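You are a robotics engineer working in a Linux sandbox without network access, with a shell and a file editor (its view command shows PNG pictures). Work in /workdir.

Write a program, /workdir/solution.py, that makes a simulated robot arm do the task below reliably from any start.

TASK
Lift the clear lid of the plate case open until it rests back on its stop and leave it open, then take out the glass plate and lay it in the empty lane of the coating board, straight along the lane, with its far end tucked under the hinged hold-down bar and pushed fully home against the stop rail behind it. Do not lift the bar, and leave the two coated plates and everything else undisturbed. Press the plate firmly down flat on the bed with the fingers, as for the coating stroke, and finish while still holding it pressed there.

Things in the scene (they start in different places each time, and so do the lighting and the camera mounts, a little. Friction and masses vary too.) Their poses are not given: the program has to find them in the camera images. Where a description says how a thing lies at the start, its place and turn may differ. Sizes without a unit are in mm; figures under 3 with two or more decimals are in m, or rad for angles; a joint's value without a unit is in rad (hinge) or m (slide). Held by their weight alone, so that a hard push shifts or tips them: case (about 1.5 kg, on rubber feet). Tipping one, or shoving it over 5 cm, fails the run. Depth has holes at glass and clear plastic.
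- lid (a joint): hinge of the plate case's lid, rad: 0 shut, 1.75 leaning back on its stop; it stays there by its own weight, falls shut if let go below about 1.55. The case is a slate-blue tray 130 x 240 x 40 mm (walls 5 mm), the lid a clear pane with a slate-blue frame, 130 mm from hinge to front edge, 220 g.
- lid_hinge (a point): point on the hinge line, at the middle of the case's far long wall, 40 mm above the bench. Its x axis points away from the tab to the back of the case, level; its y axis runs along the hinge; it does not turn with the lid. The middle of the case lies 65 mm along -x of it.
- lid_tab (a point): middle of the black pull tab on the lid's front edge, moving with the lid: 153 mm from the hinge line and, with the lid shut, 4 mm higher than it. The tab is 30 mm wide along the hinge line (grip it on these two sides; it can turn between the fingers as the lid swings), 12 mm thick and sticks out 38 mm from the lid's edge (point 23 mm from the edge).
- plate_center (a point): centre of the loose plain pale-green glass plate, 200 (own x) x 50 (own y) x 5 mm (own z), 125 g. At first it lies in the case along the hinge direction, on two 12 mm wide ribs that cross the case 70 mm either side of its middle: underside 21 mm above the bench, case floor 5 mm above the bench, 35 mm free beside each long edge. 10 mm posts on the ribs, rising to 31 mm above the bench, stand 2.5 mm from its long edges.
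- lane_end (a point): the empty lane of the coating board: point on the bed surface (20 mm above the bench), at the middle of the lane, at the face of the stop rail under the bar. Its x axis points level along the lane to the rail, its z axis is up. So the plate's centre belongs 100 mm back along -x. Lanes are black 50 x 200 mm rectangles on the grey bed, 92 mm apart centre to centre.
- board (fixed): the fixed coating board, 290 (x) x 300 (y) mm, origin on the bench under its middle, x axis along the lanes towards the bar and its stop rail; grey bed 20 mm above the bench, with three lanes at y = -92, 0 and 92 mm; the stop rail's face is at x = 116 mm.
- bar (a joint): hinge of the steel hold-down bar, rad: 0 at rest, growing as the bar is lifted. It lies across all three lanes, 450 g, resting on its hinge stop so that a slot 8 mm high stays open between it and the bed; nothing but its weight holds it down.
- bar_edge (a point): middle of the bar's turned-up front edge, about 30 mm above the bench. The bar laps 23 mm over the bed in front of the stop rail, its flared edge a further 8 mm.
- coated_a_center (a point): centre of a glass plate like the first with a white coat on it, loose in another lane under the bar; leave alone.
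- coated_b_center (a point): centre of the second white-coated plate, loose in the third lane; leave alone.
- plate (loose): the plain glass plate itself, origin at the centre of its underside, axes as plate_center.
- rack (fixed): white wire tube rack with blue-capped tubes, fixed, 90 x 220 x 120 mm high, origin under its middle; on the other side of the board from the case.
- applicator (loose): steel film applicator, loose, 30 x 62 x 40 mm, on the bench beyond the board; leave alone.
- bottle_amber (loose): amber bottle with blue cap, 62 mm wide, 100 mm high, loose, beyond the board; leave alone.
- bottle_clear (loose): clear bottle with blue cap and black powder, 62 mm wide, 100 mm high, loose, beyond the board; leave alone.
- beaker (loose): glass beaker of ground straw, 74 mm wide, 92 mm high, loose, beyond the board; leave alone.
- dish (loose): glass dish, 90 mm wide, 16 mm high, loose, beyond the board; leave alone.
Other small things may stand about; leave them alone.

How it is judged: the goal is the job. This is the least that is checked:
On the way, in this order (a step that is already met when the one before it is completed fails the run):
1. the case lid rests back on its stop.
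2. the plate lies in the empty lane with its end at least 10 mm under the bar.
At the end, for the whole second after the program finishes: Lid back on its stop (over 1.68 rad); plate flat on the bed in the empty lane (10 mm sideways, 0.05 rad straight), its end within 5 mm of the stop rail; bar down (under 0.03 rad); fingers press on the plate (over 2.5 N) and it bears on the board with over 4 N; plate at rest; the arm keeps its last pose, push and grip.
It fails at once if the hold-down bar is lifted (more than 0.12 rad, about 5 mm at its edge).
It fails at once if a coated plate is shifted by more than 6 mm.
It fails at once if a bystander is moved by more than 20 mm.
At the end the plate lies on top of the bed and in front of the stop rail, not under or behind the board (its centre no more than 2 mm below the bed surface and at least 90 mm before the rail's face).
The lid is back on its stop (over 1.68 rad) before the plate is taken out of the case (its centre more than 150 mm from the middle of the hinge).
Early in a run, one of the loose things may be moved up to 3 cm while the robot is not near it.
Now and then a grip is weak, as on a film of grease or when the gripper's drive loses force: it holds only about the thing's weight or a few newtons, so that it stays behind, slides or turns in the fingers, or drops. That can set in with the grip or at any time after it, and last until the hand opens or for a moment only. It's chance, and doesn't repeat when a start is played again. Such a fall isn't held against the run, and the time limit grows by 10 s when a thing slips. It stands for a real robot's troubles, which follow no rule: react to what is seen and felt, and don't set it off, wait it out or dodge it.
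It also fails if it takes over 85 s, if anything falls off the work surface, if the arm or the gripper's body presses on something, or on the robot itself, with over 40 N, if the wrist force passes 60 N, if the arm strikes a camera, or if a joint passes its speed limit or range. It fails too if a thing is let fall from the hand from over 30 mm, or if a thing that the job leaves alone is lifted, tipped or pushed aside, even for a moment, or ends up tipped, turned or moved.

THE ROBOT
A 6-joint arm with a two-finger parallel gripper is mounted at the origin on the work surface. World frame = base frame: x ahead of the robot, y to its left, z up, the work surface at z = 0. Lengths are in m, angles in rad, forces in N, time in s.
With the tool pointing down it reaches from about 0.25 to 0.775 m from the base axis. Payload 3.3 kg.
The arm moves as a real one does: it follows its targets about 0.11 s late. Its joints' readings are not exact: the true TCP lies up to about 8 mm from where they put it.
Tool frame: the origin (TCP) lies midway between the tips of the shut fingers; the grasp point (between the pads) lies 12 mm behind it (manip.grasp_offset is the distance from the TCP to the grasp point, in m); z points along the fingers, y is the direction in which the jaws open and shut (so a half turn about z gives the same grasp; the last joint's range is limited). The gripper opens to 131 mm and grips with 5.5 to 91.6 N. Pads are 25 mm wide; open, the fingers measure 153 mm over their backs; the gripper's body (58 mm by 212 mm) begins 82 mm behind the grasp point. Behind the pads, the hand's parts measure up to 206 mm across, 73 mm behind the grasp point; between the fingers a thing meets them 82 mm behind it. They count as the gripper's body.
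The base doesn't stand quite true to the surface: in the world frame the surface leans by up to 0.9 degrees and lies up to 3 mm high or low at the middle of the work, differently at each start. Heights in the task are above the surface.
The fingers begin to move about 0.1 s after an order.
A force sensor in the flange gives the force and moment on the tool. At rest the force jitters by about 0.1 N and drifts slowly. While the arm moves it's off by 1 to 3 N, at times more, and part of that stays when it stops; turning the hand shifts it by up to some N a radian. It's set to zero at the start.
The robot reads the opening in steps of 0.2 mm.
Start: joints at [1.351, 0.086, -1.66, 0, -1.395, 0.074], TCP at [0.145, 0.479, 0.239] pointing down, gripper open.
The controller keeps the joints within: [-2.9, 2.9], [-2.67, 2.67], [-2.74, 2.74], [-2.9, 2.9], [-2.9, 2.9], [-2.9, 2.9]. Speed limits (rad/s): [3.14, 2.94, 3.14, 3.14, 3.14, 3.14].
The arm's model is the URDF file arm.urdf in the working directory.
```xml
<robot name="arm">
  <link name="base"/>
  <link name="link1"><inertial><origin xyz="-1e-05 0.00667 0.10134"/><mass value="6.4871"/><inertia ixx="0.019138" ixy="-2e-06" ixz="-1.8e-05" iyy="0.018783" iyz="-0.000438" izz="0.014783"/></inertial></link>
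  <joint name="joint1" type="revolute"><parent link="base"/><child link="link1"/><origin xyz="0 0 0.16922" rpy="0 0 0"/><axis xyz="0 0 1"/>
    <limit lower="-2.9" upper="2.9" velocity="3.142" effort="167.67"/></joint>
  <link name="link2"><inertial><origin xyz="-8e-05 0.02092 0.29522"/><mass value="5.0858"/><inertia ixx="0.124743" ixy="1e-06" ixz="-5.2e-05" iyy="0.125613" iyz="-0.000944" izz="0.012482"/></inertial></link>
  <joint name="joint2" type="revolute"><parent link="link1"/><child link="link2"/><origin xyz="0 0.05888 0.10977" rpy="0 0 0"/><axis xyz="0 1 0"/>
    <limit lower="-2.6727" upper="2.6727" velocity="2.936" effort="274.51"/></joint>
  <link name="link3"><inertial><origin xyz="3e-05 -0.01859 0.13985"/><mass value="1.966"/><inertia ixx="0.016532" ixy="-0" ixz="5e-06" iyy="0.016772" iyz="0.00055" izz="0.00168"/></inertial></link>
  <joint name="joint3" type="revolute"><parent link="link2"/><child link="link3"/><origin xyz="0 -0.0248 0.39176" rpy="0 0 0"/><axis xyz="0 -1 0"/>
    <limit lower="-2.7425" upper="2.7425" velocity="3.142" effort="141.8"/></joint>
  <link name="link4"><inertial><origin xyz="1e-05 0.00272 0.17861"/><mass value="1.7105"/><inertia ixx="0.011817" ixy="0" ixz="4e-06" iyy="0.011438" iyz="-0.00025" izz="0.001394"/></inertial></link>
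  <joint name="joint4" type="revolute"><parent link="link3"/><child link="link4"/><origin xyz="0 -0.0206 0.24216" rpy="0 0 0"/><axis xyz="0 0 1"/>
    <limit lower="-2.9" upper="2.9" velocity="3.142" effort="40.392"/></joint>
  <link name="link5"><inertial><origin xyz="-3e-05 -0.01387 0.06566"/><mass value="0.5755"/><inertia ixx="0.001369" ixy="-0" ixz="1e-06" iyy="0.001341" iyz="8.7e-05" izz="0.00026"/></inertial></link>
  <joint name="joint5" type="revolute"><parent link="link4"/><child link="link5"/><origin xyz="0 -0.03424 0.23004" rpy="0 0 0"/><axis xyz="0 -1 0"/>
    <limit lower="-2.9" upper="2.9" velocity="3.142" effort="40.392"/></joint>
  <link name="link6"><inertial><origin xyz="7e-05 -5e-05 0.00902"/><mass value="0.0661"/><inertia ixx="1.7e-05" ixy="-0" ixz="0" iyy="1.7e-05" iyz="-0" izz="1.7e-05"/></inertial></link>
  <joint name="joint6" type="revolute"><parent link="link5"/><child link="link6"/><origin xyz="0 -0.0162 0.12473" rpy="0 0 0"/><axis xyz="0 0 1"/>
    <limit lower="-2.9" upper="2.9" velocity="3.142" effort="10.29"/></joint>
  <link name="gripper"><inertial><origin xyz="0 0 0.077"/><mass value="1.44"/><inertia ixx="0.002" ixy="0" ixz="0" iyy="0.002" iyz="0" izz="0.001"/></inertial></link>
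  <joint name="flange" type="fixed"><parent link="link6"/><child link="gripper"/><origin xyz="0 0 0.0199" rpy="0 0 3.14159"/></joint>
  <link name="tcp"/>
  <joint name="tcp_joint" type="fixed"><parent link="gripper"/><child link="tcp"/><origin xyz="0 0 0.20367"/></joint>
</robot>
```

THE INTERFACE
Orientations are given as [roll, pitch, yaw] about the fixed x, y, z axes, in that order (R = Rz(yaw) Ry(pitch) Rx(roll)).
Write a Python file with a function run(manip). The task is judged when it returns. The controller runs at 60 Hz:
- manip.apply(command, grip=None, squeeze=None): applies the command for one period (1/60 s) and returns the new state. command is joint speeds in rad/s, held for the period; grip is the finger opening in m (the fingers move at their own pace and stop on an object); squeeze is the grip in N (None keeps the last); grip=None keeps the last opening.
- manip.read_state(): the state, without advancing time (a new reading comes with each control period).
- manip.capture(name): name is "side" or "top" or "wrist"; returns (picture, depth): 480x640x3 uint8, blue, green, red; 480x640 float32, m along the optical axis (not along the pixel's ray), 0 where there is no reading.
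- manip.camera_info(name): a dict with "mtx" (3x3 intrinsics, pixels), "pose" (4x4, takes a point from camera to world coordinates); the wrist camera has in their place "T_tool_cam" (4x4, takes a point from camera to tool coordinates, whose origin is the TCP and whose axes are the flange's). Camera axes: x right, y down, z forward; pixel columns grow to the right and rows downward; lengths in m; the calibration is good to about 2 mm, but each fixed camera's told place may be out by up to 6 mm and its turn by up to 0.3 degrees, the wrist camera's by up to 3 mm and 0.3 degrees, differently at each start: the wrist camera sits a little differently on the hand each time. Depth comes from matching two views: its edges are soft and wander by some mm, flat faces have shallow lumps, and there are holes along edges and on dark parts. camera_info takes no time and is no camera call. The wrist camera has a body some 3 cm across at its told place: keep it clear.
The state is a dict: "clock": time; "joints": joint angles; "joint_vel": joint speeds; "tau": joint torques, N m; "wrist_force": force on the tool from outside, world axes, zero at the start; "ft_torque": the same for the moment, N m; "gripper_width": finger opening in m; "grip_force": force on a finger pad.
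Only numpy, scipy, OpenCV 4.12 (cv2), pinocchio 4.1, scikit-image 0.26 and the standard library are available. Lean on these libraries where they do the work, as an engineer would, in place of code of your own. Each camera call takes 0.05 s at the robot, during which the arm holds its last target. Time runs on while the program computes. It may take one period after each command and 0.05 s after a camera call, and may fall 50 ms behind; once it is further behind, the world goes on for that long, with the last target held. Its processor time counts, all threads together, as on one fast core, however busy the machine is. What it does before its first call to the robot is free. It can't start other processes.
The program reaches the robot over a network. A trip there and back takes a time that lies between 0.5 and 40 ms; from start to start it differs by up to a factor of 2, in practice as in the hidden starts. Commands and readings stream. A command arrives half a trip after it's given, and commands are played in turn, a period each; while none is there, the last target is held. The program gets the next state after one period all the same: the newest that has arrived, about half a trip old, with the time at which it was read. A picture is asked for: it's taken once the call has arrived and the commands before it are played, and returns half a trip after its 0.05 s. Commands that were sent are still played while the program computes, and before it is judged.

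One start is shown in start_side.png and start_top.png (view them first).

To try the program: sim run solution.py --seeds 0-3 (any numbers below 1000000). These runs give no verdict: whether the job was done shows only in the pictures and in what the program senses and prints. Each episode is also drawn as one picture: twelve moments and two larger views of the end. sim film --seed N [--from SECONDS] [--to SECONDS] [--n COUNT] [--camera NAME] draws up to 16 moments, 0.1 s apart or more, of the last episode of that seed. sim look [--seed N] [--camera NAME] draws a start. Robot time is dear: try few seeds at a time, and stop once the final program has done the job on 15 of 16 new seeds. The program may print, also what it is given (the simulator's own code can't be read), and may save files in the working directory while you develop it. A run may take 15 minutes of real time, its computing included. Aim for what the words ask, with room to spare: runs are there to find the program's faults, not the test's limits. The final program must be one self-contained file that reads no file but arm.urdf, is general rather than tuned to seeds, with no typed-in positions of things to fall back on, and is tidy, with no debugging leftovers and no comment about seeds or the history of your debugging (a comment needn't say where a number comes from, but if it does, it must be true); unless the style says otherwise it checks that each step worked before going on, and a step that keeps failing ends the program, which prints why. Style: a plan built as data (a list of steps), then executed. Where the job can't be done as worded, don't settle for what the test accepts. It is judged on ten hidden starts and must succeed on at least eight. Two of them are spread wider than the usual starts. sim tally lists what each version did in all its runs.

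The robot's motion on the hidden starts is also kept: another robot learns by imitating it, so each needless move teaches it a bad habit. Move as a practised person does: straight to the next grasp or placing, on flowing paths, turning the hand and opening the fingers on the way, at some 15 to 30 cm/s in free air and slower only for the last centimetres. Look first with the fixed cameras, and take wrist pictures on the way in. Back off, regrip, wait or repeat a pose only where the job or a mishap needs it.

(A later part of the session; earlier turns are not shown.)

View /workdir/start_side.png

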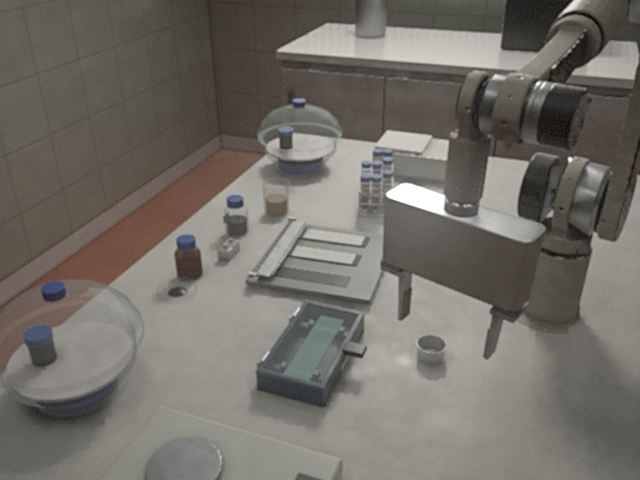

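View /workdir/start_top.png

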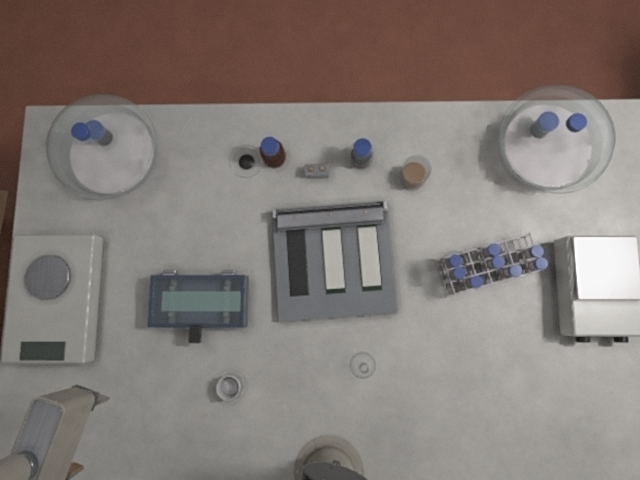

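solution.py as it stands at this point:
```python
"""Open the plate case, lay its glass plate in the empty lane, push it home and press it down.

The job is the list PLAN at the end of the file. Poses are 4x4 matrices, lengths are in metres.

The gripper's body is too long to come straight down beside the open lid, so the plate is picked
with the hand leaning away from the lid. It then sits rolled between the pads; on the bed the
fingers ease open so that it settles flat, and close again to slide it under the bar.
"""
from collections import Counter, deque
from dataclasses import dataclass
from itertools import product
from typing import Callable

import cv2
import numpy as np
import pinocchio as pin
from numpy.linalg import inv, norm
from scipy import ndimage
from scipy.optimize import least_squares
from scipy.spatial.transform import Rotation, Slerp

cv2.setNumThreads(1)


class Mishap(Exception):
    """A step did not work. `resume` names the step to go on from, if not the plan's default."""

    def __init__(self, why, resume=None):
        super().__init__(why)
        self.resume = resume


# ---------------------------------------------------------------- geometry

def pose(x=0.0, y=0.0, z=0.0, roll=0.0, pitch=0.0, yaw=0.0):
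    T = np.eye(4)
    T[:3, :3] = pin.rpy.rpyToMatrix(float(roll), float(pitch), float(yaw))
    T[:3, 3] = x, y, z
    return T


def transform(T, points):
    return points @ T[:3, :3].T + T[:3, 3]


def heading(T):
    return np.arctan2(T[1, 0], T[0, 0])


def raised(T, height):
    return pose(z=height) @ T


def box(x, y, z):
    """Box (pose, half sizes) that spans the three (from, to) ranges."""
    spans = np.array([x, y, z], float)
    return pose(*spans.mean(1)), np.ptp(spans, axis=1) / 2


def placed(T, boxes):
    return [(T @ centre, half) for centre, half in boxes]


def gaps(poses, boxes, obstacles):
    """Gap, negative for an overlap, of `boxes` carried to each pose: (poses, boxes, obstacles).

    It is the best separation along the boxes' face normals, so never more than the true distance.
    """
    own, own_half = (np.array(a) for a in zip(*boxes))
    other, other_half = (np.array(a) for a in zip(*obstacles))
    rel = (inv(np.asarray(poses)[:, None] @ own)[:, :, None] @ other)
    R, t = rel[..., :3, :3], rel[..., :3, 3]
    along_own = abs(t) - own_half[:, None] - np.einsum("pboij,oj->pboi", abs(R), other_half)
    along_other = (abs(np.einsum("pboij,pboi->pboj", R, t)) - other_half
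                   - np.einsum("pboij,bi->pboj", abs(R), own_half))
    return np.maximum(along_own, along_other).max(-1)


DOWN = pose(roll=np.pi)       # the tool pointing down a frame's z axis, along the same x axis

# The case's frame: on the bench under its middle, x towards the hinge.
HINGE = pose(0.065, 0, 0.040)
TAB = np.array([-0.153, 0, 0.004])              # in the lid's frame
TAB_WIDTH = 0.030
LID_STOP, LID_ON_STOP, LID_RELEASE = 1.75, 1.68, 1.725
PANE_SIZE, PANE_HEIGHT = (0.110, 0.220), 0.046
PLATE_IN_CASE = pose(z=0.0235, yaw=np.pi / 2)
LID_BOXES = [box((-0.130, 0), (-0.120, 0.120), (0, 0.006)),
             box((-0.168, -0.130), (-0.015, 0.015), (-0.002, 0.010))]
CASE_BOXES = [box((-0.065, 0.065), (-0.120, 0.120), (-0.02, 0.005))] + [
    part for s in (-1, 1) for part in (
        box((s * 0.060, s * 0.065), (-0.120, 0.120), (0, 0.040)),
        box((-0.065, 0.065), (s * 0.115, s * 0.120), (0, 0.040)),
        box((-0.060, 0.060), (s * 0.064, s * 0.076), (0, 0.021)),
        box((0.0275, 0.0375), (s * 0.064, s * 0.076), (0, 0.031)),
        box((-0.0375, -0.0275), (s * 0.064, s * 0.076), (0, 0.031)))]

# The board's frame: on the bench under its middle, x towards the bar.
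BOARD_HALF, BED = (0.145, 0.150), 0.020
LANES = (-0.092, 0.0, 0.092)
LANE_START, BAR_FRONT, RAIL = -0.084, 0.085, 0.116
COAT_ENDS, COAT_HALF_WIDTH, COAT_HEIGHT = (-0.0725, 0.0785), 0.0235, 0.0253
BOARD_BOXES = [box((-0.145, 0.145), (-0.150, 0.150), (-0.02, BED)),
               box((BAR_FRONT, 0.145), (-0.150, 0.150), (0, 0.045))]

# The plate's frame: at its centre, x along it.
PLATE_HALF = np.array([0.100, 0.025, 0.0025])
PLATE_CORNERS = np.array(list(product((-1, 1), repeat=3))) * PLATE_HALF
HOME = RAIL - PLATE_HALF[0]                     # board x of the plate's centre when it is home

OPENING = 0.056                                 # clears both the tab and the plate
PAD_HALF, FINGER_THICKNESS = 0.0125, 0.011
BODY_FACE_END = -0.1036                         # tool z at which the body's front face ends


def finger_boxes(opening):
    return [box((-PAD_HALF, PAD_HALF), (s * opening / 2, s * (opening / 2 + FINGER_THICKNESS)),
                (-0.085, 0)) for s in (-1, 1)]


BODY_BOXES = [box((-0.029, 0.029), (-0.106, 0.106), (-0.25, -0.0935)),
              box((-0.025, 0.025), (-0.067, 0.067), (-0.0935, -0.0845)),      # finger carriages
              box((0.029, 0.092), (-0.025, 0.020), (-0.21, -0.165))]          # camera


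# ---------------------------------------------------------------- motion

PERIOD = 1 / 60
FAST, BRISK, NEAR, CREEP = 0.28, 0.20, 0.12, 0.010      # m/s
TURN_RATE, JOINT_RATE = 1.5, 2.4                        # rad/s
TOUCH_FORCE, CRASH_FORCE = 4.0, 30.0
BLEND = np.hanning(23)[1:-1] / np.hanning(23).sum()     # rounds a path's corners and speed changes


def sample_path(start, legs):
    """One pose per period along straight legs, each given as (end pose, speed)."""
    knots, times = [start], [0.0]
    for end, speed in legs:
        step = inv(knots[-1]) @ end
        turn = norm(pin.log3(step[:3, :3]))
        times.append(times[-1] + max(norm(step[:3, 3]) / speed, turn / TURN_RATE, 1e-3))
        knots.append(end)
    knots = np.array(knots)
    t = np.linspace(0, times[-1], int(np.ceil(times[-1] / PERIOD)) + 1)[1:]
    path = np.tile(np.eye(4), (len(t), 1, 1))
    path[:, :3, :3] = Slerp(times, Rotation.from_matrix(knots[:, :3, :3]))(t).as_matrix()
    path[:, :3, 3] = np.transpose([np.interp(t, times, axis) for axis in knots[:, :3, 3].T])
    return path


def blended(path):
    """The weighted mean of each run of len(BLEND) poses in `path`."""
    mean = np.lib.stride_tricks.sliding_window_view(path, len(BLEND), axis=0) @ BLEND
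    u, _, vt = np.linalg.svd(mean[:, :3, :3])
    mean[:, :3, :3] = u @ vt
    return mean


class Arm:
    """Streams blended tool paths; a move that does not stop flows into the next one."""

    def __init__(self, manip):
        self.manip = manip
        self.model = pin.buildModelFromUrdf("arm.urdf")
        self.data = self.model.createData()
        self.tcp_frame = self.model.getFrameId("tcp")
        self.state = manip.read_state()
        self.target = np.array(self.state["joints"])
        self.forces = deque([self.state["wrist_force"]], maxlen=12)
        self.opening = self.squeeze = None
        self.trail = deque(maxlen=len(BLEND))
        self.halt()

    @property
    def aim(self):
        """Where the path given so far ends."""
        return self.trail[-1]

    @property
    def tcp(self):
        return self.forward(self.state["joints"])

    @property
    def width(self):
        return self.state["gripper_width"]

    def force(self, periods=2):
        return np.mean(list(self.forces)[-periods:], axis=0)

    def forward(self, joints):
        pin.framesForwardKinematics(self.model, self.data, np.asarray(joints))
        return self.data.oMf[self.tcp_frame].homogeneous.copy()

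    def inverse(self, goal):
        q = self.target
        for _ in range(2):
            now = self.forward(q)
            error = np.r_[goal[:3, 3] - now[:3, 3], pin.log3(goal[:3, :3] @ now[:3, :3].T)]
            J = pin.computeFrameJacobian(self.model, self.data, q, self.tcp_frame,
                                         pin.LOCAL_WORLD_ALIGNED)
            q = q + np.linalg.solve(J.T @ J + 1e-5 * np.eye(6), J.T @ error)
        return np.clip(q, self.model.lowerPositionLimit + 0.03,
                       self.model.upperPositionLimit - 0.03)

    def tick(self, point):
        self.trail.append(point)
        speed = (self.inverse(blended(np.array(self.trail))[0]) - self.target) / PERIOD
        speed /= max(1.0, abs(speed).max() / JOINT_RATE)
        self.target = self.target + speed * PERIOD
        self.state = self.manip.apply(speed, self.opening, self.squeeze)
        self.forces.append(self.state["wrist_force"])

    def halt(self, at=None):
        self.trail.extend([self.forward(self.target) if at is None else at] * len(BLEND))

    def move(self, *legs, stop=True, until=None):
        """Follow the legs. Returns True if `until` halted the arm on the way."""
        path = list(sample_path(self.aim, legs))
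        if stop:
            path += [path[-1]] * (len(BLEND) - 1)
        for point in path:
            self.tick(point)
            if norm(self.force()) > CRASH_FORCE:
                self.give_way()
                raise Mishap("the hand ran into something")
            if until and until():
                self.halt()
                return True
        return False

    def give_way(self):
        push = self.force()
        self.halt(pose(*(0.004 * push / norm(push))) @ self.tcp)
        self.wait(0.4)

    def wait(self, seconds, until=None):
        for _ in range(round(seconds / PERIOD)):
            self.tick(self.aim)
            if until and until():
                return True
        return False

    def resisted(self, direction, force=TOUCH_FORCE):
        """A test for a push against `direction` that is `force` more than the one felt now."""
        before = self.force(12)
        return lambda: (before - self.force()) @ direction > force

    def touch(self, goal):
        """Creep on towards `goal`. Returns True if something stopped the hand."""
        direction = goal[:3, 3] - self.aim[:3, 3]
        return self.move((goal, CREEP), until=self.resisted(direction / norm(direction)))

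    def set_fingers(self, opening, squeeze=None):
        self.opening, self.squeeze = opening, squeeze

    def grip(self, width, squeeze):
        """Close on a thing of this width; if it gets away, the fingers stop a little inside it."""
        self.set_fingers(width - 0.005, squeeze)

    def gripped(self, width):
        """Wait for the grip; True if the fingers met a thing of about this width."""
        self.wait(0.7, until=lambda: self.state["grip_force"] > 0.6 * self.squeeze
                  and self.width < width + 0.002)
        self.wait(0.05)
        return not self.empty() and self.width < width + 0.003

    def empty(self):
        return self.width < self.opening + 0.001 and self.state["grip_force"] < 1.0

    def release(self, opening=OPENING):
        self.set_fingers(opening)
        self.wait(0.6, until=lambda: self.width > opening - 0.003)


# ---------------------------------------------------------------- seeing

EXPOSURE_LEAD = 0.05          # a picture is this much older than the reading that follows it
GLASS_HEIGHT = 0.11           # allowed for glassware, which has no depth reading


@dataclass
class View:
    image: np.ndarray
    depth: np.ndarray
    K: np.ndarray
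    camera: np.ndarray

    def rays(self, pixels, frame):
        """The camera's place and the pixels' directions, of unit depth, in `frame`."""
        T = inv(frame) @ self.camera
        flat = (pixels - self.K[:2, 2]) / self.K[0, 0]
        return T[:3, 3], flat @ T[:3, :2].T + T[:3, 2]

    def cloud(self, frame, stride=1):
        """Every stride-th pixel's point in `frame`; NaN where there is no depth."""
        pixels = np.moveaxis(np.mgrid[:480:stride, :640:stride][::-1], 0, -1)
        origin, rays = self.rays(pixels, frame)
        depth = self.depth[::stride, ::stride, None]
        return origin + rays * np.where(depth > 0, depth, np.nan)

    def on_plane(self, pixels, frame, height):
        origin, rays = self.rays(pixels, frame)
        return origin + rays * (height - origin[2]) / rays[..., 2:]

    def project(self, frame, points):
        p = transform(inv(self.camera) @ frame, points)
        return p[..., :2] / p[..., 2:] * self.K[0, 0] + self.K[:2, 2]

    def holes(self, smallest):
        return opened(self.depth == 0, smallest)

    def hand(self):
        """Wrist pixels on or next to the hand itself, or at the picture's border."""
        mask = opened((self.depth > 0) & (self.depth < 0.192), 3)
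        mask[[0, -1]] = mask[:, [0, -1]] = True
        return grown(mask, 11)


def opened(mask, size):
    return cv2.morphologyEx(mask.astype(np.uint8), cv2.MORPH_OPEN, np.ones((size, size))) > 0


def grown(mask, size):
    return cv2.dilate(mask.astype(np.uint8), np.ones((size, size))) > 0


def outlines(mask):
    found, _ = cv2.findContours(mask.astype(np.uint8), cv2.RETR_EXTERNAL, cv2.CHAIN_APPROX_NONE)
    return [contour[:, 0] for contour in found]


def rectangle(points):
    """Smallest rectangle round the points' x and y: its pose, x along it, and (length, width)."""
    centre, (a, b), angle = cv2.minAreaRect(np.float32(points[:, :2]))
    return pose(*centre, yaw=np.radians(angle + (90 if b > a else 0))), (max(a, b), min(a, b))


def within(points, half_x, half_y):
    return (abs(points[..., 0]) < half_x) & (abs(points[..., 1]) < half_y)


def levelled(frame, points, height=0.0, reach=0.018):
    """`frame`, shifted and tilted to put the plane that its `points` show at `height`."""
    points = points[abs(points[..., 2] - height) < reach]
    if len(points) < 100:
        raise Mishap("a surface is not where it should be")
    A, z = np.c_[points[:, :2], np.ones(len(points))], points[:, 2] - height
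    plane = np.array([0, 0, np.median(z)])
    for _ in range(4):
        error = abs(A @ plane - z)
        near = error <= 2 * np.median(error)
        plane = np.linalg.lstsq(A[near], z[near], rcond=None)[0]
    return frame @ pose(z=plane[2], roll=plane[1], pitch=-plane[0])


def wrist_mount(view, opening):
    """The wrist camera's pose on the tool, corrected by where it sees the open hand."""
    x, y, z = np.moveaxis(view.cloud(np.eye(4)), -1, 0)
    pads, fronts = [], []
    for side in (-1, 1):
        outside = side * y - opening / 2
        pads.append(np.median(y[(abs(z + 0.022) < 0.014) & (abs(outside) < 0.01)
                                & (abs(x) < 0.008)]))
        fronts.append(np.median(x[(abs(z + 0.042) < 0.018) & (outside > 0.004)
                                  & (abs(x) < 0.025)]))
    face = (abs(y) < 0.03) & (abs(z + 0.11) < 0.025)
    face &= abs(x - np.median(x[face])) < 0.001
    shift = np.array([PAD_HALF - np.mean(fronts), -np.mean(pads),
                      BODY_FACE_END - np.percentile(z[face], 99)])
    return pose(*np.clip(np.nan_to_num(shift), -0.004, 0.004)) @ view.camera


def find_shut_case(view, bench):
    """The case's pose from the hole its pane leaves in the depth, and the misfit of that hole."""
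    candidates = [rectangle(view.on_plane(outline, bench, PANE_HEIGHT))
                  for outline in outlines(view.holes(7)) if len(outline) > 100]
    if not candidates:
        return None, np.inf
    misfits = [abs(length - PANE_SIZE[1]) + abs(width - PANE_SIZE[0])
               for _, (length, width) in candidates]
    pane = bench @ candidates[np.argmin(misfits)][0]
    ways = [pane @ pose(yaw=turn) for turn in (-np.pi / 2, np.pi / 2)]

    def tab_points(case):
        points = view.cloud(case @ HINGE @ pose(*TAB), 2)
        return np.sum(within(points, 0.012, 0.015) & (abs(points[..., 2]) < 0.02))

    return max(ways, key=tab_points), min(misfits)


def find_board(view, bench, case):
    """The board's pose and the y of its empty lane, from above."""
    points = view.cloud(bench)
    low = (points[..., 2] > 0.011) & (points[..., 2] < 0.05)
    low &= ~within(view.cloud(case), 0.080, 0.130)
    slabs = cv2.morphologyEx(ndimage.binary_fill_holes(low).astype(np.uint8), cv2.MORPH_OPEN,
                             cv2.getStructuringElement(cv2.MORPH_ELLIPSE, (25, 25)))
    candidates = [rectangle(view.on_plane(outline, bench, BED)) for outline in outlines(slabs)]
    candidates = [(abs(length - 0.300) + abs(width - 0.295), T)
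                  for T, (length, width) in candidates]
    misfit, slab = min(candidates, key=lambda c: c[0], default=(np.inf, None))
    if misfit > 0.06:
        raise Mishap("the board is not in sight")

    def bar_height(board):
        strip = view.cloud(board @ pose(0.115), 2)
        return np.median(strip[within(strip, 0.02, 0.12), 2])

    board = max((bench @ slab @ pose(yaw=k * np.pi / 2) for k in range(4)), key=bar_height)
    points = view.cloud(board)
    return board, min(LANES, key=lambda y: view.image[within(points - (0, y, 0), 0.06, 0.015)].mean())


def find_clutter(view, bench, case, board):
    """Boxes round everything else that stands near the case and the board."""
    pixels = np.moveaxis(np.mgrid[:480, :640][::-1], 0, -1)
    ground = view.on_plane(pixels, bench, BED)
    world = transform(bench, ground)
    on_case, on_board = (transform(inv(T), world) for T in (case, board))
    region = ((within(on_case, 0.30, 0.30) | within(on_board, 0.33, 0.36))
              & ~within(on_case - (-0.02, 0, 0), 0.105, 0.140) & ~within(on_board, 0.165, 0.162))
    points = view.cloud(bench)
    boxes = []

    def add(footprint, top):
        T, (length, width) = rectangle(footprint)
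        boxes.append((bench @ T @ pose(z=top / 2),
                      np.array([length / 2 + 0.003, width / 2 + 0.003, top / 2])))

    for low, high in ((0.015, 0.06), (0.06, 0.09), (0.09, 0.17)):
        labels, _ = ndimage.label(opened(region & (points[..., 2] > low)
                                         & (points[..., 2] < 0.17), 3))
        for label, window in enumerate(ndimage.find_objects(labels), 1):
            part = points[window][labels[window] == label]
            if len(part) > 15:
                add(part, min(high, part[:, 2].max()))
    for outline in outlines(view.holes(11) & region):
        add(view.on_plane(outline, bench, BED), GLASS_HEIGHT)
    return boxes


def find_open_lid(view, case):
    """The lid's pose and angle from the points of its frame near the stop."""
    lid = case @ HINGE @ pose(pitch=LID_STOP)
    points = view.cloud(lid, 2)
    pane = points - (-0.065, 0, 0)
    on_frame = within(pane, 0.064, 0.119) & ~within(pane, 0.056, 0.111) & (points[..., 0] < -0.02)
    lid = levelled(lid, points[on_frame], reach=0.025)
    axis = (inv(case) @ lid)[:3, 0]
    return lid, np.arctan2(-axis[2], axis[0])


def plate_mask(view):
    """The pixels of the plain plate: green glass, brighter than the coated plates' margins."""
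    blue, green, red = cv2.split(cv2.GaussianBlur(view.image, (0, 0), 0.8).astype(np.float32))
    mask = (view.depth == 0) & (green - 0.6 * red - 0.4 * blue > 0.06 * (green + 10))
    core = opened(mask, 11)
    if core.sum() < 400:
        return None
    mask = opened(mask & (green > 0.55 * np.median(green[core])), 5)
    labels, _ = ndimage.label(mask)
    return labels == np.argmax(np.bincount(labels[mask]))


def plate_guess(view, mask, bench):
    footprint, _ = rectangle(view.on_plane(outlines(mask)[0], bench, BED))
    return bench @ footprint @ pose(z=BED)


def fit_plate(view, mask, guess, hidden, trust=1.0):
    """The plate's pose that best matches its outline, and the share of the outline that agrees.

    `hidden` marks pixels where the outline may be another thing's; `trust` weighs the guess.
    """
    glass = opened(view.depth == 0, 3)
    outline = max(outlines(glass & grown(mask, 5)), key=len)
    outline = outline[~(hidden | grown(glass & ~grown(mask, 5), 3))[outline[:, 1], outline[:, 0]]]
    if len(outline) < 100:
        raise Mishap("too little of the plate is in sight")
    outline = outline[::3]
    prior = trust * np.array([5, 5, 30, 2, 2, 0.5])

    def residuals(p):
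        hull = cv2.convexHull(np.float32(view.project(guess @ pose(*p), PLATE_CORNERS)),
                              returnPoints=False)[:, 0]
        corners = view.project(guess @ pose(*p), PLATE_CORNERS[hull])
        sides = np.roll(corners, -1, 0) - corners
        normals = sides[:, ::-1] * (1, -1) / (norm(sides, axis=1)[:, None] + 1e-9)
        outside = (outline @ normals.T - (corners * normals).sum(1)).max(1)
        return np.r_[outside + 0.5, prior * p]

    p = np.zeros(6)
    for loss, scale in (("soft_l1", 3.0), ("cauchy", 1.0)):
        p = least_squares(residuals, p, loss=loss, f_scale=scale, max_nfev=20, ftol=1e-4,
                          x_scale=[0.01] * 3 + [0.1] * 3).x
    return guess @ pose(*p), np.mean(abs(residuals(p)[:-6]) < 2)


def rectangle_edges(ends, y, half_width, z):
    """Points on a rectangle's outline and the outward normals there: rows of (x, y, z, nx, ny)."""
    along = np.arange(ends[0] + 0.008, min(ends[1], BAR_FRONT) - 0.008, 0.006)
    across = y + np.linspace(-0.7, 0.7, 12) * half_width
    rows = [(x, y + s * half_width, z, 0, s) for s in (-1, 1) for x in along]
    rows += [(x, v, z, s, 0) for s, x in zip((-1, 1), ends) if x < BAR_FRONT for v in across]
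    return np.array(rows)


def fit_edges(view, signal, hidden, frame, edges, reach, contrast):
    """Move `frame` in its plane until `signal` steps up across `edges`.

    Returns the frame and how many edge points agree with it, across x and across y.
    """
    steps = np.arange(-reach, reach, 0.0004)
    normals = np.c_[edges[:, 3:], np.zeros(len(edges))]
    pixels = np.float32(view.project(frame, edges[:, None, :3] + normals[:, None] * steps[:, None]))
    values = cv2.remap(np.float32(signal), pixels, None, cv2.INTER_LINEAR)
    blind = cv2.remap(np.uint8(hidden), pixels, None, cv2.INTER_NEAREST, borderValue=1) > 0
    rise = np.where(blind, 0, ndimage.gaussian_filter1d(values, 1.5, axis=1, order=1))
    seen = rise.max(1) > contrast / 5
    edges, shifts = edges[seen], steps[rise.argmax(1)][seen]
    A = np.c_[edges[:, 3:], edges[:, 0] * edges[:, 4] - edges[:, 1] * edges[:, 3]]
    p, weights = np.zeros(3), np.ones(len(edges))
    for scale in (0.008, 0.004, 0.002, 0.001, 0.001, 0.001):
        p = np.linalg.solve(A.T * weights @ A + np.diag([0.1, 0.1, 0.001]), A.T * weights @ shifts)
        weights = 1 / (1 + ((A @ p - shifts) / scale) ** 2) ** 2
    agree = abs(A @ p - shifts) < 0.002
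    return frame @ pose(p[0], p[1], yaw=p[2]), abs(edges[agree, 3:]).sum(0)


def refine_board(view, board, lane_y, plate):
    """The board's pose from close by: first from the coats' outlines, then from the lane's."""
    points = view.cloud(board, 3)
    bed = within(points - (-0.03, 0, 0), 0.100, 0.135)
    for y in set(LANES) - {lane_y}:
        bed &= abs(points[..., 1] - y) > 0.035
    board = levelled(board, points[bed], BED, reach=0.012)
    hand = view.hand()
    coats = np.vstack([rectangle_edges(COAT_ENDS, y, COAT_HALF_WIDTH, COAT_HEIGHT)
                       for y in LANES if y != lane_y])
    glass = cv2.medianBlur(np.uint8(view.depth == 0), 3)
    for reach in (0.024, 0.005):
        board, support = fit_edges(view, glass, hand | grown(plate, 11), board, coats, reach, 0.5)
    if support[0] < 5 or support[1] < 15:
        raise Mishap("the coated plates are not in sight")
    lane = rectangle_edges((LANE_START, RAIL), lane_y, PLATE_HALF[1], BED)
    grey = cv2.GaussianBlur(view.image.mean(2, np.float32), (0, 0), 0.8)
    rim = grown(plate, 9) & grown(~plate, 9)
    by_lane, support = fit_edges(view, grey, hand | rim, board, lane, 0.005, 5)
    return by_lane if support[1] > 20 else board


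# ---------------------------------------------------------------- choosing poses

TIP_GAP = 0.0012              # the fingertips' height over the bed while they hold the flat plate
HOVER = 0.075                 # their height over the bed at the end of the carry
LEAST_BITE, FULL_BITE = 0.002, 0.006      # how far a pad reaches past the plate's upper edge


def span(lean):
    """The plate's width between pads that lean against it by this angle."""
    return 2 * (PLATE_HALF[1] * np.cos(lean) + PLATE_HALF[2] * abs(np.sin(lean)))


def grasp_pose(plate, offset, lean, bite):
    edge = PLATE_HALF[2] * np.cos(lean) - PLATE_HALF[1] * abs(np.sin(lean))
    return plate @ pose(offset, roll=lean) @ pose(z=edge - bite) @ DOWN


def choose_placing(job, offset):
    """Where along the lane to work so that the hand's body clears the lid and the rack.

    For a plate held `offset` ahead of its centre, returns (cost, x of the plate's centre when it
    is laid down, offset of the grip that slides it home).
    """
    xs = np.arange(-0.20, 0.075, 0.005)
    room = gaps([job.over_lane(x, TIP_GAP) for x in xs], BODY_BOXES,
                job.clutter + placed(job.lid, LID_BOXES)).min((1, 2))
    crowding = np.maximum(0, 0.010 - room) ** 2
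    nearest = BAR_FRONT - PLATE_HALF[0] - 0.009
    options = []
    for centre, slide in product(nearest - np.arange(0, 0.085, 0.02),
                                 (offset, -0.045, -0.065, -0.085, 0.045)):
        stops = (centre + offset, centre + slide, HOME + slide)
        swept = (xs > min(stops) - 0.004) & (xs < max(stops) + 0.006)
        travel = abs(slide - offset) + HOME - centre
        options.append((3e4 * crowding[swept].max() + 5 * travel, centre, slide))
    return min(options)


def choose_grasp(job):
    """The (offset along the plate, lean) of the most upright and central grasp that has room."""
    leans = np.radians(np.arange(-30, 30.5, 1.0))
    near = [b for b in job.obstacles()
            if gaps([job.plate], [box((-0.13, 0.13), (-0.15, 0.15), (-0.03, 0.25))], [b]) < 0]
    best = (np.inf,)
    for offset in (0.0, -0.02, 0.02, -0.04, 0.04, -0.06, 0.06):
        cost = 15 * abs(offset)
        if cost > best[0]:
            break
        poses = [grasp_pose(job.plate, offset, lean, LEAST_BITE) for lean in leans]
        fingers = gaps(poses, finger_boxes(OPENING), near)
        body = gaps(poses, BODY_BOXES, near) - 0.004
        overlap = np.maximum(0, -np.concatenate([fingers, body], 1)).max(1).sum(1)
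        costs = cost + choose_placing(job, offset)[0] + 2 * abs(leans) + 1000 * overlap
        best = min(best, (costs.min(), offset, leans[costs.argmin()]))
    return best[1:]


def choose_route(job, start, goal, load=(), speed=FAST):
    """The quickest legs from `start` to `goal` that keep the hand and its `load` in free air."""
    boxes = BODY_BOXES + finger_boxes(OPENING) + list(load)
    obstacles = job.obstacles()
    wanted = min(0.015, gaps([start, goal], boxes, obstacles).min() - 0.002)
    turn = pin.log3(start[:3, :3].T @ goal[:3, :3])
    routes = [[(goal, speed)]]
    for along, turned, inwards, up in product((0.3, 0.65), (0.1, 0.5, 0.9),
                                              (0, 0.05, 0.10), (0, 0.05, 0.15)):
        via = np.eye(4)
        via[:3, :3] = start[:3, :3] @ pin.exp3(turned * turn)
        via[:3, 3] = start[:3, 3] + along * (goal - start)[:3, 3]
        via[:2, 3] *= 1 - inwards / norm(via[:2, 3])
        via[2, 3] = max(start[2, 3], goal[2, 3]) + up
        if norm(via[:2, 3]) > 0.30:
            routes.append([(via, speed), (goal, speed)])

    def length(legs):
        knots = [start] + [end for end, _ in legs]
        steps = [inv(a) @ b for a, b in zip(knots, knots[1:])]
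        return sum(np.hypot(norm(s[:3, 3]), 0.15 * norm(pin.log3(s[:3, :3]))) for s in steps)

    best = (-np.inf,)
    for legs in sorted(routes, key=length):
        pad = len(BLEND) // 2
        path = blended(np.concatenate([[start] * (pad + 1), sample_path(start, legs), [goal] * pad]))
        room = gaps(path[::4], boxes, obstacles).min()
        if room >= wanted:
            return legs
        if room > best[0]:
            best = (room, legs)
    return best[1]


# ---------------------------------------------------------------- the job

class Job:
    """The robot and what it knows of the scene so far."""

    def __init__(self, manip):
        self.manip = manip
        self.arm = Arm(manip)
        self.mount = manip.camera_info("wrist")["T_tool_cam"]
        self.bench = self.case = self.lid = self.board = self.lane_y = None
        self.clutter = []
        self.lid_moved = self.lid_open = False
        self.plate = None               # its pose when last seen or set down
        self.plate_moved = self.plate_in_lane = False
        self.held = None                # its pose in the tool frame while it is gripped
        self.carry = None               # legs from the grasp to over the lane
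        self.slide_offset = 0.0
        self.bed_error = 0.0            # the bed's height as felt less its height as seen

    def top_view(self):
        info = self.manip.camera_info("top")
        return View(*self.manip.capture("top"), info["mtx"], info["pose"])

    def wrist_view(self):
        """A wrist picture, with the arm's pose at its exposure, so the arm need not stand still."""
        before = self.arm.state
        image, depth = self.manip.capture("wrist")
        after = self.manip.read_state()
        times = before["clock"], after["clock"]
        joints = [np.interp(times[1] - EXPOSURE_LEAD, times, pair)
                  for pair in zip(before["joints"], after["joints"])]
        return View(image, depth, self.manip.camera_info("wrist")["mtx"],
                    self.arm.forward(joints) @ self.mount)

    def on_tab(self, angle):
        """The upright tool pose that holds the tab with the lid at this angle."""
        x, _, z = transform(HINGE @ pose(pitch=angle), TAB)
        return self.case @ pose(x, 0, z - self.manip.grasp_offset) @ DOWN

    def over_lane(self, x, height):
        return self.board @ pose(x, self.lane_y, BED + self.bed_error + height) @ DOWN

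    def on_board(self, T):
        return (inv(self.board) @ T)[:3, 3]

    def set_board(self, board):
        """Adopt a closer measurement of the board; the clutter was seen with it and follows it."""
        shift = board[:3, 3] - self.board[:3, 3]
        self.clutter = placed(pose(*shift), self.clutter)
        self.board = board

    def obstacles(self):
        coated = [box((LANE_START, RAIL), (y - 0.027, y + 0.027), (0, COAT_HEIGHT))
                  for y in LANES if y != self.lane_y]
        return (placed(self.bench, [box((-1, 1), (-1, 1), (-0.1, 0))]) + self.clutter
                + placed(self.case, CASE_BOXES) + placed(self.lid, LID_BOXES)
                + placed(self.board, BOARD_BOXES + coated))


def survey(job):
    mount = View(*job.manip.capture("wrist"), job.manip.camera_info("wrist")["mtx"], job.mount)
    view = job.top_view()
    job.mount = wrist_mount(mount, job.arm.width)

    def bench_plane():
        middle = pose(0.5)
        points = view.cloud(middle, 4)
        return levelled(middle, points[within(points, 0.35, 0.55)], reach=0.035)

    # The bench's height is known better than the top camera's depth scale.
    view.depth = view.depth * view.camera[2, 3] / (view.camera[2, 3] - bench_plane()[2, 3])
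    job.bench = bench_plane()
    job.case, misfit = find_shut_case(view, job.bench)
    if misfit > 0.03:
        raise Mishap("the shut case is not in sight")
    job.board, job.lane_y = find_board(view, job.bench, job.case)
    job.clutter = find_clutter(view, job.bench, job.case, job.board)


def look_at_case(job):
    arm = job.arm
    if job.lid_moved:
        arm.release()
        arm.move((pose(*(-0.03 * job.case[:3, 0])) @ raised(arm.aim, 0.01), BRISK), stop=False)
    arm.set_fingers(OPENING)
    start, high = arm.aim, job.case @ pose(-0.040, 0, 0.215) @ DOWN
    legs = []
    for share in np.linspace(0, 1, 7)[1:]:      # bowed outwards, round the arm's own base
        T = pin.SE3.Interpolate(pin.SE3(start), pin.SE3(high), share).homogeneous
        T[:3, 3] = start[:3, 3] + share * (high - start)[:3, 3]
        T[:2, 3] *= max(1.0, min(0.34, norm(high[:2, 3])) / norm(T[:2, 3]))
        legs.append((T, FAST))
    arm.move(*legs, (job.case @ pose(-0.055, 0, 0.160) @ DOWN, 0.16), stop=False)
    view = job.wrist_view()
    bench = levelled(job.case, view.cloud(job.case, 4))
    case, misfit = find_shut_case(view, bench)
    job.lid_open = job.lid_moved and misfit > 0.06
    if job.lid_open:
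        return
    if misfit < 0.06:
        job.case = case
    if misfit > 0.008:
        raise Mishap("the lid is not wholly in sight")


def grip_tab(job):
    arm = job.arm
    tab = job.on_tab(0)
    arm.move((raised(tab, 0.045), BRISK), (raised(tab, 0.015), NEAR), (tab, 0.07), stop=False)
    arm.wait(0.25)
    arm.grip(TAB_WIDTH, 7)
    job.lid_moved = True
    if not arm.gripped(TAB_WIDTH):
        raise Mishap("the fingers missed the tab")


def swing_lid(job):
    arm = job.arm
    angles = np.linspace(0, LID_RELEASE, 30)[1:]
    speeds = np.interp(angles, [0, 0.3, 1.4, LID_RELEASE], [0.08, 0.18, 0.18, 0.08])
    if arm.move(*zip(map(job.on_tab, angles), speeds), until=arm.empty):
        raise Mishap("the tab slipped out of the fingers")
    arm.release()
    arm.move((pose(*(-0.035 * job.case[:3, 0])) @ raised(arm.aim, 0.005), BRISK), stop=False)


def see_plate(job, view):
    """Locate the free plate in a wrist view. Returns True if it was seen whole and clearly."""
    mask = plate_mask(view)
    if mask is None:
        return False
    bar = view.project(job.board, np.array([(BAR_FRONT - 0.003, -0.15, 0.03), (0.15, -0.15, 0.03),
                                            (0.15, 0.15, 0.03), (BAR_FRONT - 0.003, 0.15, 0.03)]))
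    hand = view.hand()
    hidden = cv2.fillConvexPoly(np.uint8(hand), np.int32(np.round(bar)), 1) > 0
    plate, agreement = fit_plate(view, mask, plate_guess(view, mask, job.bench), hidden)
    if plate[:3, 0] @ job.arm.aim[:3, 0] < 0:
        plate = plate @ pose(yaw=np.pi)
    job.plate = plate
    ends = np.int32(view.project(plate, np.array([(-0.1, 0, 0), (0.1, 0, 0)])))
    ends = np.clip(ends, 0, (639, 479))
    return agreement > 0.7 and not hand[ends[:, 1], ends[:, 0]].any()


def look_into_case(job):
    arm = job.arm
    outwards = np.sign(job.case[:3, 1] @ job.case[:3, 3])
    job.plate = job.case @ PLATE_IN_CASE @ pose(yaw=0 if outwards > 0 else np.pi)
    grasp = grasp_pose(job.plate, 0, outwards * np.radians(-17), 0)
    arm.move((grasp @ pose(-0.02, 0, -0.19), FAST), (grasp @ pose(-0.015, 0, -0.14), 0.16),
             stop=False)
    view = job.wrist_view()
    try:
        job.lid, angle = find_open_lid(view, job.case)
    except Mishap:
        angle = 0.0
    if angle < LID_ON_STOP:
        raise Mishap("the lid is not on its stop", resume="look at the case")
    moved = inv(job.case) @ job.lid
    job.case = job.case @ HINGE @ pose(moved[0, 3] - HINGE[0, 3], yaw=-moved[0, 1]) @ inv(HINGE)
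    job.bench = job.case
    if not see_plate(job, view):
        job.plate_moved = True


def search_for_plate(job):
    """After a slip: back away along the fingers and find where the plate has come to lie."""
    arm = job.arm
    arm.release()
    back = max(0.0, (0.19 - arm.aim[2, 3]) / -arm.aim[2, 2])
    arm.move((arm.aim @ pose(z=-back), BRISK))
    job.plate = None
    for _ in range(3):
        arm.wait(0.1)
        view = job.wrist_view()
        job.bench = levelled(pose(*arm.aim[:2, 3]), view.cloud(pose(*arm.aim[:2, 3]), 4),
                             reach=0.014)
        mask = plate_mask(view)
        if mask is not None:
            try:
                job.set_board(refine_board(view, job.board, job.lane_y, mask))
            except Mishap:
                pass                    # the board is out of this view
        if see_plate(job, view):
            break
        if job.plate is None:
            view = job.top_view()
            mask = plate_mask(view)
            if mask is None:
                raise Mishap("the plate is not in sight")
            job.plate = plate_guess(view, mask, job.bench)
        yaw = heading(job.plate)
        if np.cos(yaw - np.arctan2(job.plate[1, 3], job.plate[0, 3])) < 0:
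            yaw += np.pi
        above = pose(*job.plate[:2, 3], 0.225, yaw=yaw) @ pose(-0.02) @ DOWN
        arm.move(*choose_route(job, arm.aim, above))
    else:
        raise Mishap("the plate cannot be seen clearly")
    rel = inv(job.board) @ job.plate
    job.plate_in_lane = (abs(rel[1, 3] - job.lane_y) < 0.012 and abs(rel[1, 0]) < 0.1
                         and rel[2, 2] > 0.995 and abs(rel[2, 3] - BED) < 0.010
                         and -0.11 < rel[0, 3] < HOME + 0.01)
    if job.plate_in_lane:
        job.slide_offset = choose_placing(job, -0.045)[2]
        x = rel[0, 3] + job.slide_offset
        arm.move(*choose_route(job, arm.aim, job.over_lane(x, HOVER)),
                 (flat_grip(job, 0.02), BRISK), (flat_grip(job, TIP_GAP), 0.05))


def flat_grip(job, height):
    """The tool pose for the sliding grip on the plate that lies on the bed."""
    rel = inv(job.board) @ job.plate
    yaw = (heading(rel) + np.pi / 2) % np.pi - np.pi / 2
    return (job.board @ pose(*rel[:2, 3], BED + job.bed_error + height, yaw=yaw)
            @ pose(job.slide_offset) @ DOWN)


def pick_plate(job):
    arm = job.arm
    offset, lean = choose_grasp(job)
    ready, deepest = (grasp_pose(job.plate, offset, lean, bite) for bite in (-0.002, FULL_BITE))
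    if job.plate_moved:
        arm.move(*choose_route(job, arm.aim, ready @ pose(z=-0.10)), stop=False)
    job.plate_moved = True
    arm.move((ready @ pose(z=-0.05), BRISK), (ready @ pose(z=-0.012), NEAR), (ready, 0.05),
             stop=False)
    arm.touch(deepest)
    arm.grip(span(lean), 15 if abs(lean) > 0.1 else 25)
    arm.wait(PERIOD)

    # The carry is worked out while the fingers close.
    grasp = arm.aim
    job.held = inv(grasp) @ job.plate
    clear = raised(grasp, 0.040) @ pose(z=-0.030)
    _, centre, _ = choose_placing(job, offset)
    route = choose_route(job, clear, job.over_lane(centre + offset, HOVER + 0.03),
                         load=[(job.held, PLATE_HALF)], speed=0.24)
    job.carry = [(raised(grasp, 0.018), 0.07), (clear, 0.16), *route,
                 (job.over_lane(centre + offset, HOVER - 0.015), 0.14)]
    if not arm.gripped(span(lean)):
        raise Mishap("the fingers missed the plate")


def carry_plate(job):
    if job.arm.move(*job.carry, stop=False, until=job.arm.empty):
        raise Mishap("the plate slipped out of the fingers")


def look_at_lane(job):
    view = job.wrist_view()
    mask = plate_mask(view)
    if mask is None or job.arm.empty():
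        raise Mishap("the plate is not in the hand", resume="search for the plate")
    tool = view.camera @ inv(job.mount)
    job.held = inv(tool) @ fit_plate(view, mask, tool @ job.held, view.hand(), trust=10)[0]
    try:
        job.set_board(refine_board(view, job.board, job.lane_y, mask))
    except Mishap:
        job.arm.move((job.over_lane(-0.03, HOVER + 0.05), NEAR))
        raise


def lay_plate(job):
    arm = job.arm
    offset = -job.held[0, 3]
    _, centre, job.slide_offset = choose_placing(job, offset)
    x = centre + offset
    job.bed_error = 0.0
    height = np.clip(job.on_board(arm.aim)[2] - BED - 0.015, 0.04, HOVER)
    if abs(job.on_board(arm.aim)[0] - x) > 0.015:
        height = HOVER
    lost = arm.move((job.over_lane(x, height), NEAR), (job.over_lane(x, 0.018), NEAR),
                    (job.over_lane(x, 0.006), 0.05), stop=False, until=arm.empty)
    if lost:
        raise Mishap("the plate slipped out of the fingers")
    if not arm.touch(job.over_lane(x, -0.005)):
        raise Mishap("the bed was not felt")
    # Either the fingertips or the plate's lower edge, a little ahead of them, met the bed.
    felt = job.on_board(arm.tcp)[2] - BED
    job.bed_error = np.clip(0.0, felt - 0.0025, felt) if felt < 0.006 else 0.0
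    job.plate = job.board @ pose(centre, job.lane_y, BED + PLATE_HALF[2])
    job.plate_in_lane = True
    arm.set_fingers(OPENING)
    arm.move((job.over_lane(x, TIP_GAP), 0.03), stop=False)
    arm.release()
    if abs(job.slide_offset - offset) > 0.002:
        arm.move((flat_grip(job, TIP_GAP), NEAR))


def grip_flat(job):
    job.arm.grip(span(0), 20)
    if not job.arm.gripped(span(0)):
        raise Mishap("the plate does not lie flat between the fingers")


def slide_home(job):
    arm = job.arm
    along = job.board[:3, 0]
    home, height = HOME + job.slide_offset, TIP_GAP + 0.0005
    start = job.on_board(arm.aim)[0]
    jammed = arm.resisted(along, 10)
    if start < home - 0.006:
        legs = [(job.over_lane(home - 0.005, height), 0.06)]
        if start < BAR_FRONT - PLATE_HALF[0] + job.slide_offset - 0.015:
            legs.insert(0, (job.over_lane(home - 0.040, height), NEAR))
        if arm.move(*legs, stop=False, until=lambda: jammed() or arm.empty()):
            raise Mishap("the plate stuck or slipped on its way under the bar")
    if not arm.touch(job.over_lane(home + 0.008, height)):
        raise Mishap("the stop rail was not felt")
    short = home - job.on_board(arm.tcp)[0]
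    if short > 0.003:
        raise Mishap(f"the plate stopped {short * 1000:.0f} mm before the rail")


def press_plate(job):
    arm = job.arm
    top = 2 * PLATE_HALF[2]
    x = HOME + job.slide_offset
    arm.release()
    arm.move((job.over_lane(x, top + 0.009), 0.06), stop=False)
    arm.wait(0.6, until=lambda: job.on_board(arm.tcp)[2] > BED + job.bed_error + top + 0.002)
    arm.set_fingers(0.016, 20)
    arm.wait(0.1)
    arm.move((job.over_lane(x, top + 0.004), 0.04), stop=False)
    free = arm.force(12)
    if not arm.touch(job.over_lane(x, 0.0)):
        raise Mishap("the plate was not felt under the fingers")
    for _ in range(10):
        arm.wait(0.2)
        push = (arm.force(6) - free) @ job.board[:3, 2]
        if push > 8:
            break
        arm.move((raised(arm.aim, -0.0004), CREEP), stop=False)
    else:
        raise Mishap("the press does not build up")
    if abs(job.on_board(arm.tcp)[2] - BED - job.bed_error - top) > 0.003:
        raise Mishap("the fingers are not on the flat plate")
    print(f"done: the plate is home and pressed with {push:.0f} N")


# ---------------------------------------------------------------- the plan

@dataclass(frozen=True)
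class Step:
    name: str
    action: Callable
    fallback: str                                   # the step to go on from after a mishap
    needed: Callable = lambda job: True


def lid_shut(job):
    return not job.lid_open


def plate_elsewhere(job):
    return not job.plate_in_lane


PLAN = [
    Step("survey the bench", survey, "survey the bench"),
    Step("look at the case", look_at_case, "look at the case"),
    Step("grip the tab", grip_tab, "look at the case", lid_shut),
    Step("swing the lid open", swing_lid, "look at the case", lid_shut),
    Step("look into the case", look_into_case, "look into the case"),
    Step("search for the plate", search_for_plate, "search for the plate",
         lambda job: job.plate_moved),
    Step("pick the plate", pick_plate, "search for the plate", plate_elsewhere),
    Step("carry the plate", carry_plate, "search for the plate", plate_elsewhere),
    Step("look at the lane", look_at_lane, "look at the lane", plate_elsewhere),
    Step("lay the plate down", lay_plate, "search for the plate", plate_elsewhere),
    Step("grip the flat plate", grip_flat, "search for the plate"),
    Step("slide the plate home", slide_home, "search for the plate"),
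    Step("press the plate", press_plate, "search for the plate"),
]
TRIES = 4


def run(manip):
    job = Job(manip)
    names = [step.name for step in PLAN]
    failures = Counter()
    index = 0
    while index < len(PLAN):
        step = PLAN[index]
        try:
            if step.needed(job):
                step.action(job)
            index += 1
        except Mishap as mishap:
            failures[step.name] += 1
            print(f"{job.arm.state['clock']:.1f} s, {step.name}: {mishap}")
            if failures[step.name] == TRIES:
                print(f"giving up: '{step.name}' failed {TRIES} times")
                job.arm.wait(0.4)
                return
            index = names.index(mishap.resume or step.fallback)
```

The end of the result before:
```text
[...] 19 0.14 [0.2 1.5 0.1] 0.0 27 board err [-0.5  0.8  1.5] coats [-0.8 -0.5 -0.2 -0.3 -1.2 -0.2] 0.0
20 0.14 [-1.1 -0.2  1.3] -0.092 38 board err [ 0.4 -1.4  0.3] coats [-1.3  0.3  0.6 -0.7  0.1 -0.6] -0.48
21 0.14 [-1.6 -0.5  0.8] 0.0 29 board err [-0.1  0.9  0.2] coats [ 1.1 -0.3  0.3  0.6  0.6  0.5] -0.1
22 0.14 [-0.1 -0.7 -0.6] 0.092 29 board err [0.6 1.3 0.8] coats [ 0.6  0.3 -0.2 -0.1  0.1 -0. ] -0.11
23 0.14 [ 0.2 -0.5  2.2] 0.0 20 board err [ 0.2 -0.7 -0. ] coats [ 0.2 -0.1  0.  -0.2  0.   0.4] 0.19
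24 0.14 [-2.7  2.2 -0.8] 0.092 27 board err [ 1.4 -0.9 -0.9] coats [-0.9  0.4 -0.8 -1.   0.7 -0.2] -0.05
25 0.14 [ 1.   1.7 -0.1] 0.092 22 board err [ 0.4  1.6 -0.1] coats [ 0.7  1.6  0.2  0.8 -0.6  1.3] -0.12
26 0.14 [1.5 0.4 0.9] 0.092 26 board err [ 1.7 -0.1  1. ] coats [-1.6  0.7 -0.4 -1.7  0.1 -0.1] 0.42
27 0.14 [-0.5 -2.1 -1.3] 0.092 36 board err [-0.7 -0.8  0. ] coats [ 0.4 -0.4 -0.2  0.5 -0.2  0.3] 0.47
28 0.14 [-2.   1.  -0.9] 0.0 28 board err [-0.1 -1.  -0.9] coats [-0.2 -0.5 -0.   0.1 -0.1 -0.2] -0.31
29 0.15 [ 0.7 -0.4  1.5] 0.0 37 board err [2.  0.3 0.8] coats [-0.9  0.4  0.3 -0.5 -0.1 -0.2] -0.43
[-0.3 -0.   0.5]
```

```bash
cd /workdir; sed -i 's/BODY_FACE_END = -0.1036 /BODY_FACE_END = -0.104  /' solution.py; mkdir -p logs; cat > dev.py <<'E'
import sys,pickle,json,time,traceback,dataclasses
sys.path.insert(0,'/workdir')
import numpy as np
import solution as S
cfg=json.load(open('/workdir/cfg.json'))
class Proxy:
    def __init__(s,m): s.m=m;s.grasp_offset=m.grasp_offset;s.log=[];s.tag='';s.t0=0;s.count={};s.clock=0
    def read_state(s): return s.m.read_state()
    def camera_info(s,n): return s.m.camera_info(n)
    def capture(s,n): return s.m.capture(n)
    def apply(s,v,g=None,q=None):
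        for step,nth,a,b,w in cfg.get('faults',[]):
            if s.tag==step and s.count[step]==nth and a<=s.clock-s.t0<b: g=w
        st=s.m.apply(v,g,q);s.clock=st['clock'];s.log.append((s.tag,st,s.job.arm.target.copy()));return st
def run(manip):
    p=Proxy(manip);views=[];snaps=[]
    wv=S.Job.wrist_view
    def w(job):
        v=wv(job);views.append((p.tag,dict(vars(v))));return v
    S.Job.wrist_view=w
    def wrap(step):
        def f(job):
            p.job=job;p.tag=step.name;p.t0=p.clock;p.count[step.name]=p.count.get(step.name,0)+1
            try: step.action(job)
            finally:
                snaps.append((step.name,p.clock,job.arm.tcp,{k:v for k,v in vars(job).items() if k not in('manip','arm')}))
        return dataclasses.replace(step,action=f)
    S.PLAN[:]=[wrap(s) for s in S.PLAN]
    try: S.run(p)
    finally: pickle.dump((p.log,views,snaps),open(f'/workdir/logs/{cfg["name"]}.pkl','wb'))
E
cat > go.sh <<'E'
#!/bin/bash
# go.sh seed [faults-json] [name]
n=${3:-$1}
echo "{\"name\":\"$n\",\"faults\":${2:-[]}}" > cfg.json
sim run dev.py --seeds $1 | grep -v '^1 run'; python rep.py $n
E
chmod +x go.sh; cat > rep.py <<'E'
import sys,pickle
from solution import *
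np.set_printoptions(precision=1,suppress=True,linewidth=200)
log,views,snaps=pickle.load(open(f'logs/{sys.argv[1]}.pkl','rb'))
class M: read_state=lambda s:log[0][1]
a=Arm(M());t0=0
def rel(A,B):
    d=inv(A)@B;return np.r_[d[:3,3]*1e3,np.degrees(pin.rpy.matrixToRpy(d[:3,:3]))]
prev=None
for name,t,tcp,j in snaps:
    L=[l for l in log if t0<l[1]['clock']<=t];F=np.array([l[1]['wrist_force'] for l in L]) if L else np.zeros((1,3))
    ex=''
    if name=='look at the case': ex=f"case d {rel(prev['case'],j['case'])}"
    if name=='look into the case' and j['lid'] is not None: ex=f"case d {rel(prev['case'],j['case'])[[0,5]]} lid {rel(j['case']@HINGE@pose(pitch=1.75),j['lid'])[4]:.1f} plate {rel(j['case'],j['plate'])}"
    if name=='search for the plate' and j['plate'] is not None: ex=f"plate in case {rel(j['case'],j['plate'])} board {rel(j['board'],j['plate'])} {j['plate_in_lane']}"
    if name=='pick the plate' and j['held'] is not None: ex=f"tcp {rel(j['case'],tcp)[:3]} held {rel(DOWN,j['held'])} legs {len(j['carry'])}"
    if name=='look at the lane': ex=f"board d {rel(prev['board'],j['board'])} held {rel(DOWN,j['held'])}"
    if name in('lay the plate down','grip the flat plate','slide the plate home','press the plate'): ex=f"tcp {rel(j['board']@pose(HOME+j['slide_offset'],j['lane_y'],BED),tcp)[:3]} bed {j['bed_error']*1e3:.1f} so {j['slide_offset']*1e3:.0f}"
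    print(f"  {name:22s}{t:5.1f} maxF {norm(F,axis=1).max():4.1f} w {L[-1][1]['gripper_width']*1e3 if L else 0:.1f} gf {L[-1][1]['grip_force'] if L else 0:.0f} {ex}");t0=t;prev=j
if len(sys.argv)>2:
    lo,hi,st=float(sys.argv[2]),float(sys.argv[3]),int(sys.argv[4]);F=inv(snaps[-1][3][sys.argv[5]])
    for tag,s,q in [l for l in log if lo<l[1]['clock']<hi][::st]:
        Tm=F@a.forward(s['joints']);Tc=F@a.forward(q)
        print(f"{tag[:14]:14s}{s['clock']:.2f}",Tm[:3,3]*1e3,(Tc-Tm)[:3,3]*1e3,F[:3,:3]@s['wrist_force'],round(s['gripper_width']*1e3,1),round(s['grip_force'],1))
E
./go.sh 2
```

```text
seed 2: ran (26.71 s, 0.35 s of it while the program computed)
  peaks (forces smoothed over 0.04 s; joint_speed as a share of its limit): {'wrist_N': 54.19, 'joint_speed': 0.34}
  printed:
    14.3 s, slide the plate home: the plate stuck or slipped on its way under the bar
    14.9 s, search for the plate: the hand ran into something
    20.1 s, slide the plate home: the stop rail was not felt
    done: the plate is home and pressed with 20 N
seed 2 drawn, picture: /workdir/pics/film_33_2.png
  survey the bench        0.0 maxF  0.0 w 0.0 gf 0 
  look at the case        1.6 maxF  3.0 w 55.9 gf 0 case d [-7.4  2.6 -2.6 -0.1  0.2  1.1]
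  grip the tab            3.2 maxF 10.2 w 29.9 gf 7 
  swing the lid open      5.7 maxF  8.5 w 55.9 gf 0 
  look into the case      7.0 maxF  3.2 w 55.9 gf 0 case d [-1.9 -0.1] lid -0.0 plate [ 0.1 -1.9 23.2  0.4  0.4 89.9]
  pick the plate          9.2 maxF 19.9 w 48.4 gf 15 tcp [ 3.3 -1.3 14.6] held [ 0.   0.   9.9 17.   0.  -0. ] legs 5
  carry the plate        12.0 maxF  8.9 w 48.4 gf 15 
  look at the lane       12.0 maxF  0.0 w 0.0 gf 0 board d [-3.4  5.2 -1.9 -0.   0.1  0.3] held [-1.1  0.2  9.4 16.6 -0.4 -0.1]
  lay the plate down     13.8 maxF 32.0 w 53.4 gf 10 tcp [-39.3  -0.7   0.1] bed 0.0 so 1
  grip the flat plate    14.0 maxF 25.7 w 49.7 gf 26 tcp [-39.3   1.    0. ] bed 0.0 so 1
  slide the plate home   14.3 maxF 23.7 w 49.6 gf 32 tcp [-39.1   1.1   0.1] bed 0.0 so 1
  search for the plate   14.9 maxF 60.0 w 55.9 gf 0 plate in case [ 128.4 -268.1   23.2    0.    -0.1    1.8] board [-24.   92.   22.5  -0.   -0.    0. ] True
  search for the plate   17.7 maxF  3.9 w 55.9 gf 0 plate in case [ 129.2 -266.3   23.8   -0.    -0.3    2.2] board [-23.2  93.5  23.3  -0.2  -0.3   0.3] True
  grip the flat plate    17.9 maxF  2.3 w 49.4 gf 20 tcp [-38.6   1.5   1.9] bed 0.0 so -45
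  slide the plate home   20.1 maxF 10.0 w 49.4 gf 20 tcp [8.3 0.2 2.1] bed 0.0 so -45
  search for the plate   23.0 maxF  4.2 w 55.9 gf 0 plate in case [ 169.4 -265.5   24.2    0.5   -0.2    1.8] board [17.  93.  23.7  0.4 -0.1 -0.2] True
  grip the flat plate    23.2 maxF  2.5 w 49.4 gf 20 tcp [1.6 1.2 1.9] bed 0.0 so -45
  slide the plate home   23.6 maxF 25.3 w 49.4 gf 20 tcp [1.7 1.3 1.7] bed 0.0 so -45
  press the plate        25.4 maxF 31.7 w 16.0 gf 10 tcp [0.6 0.2 5.2] bed 0.0 so -45
```

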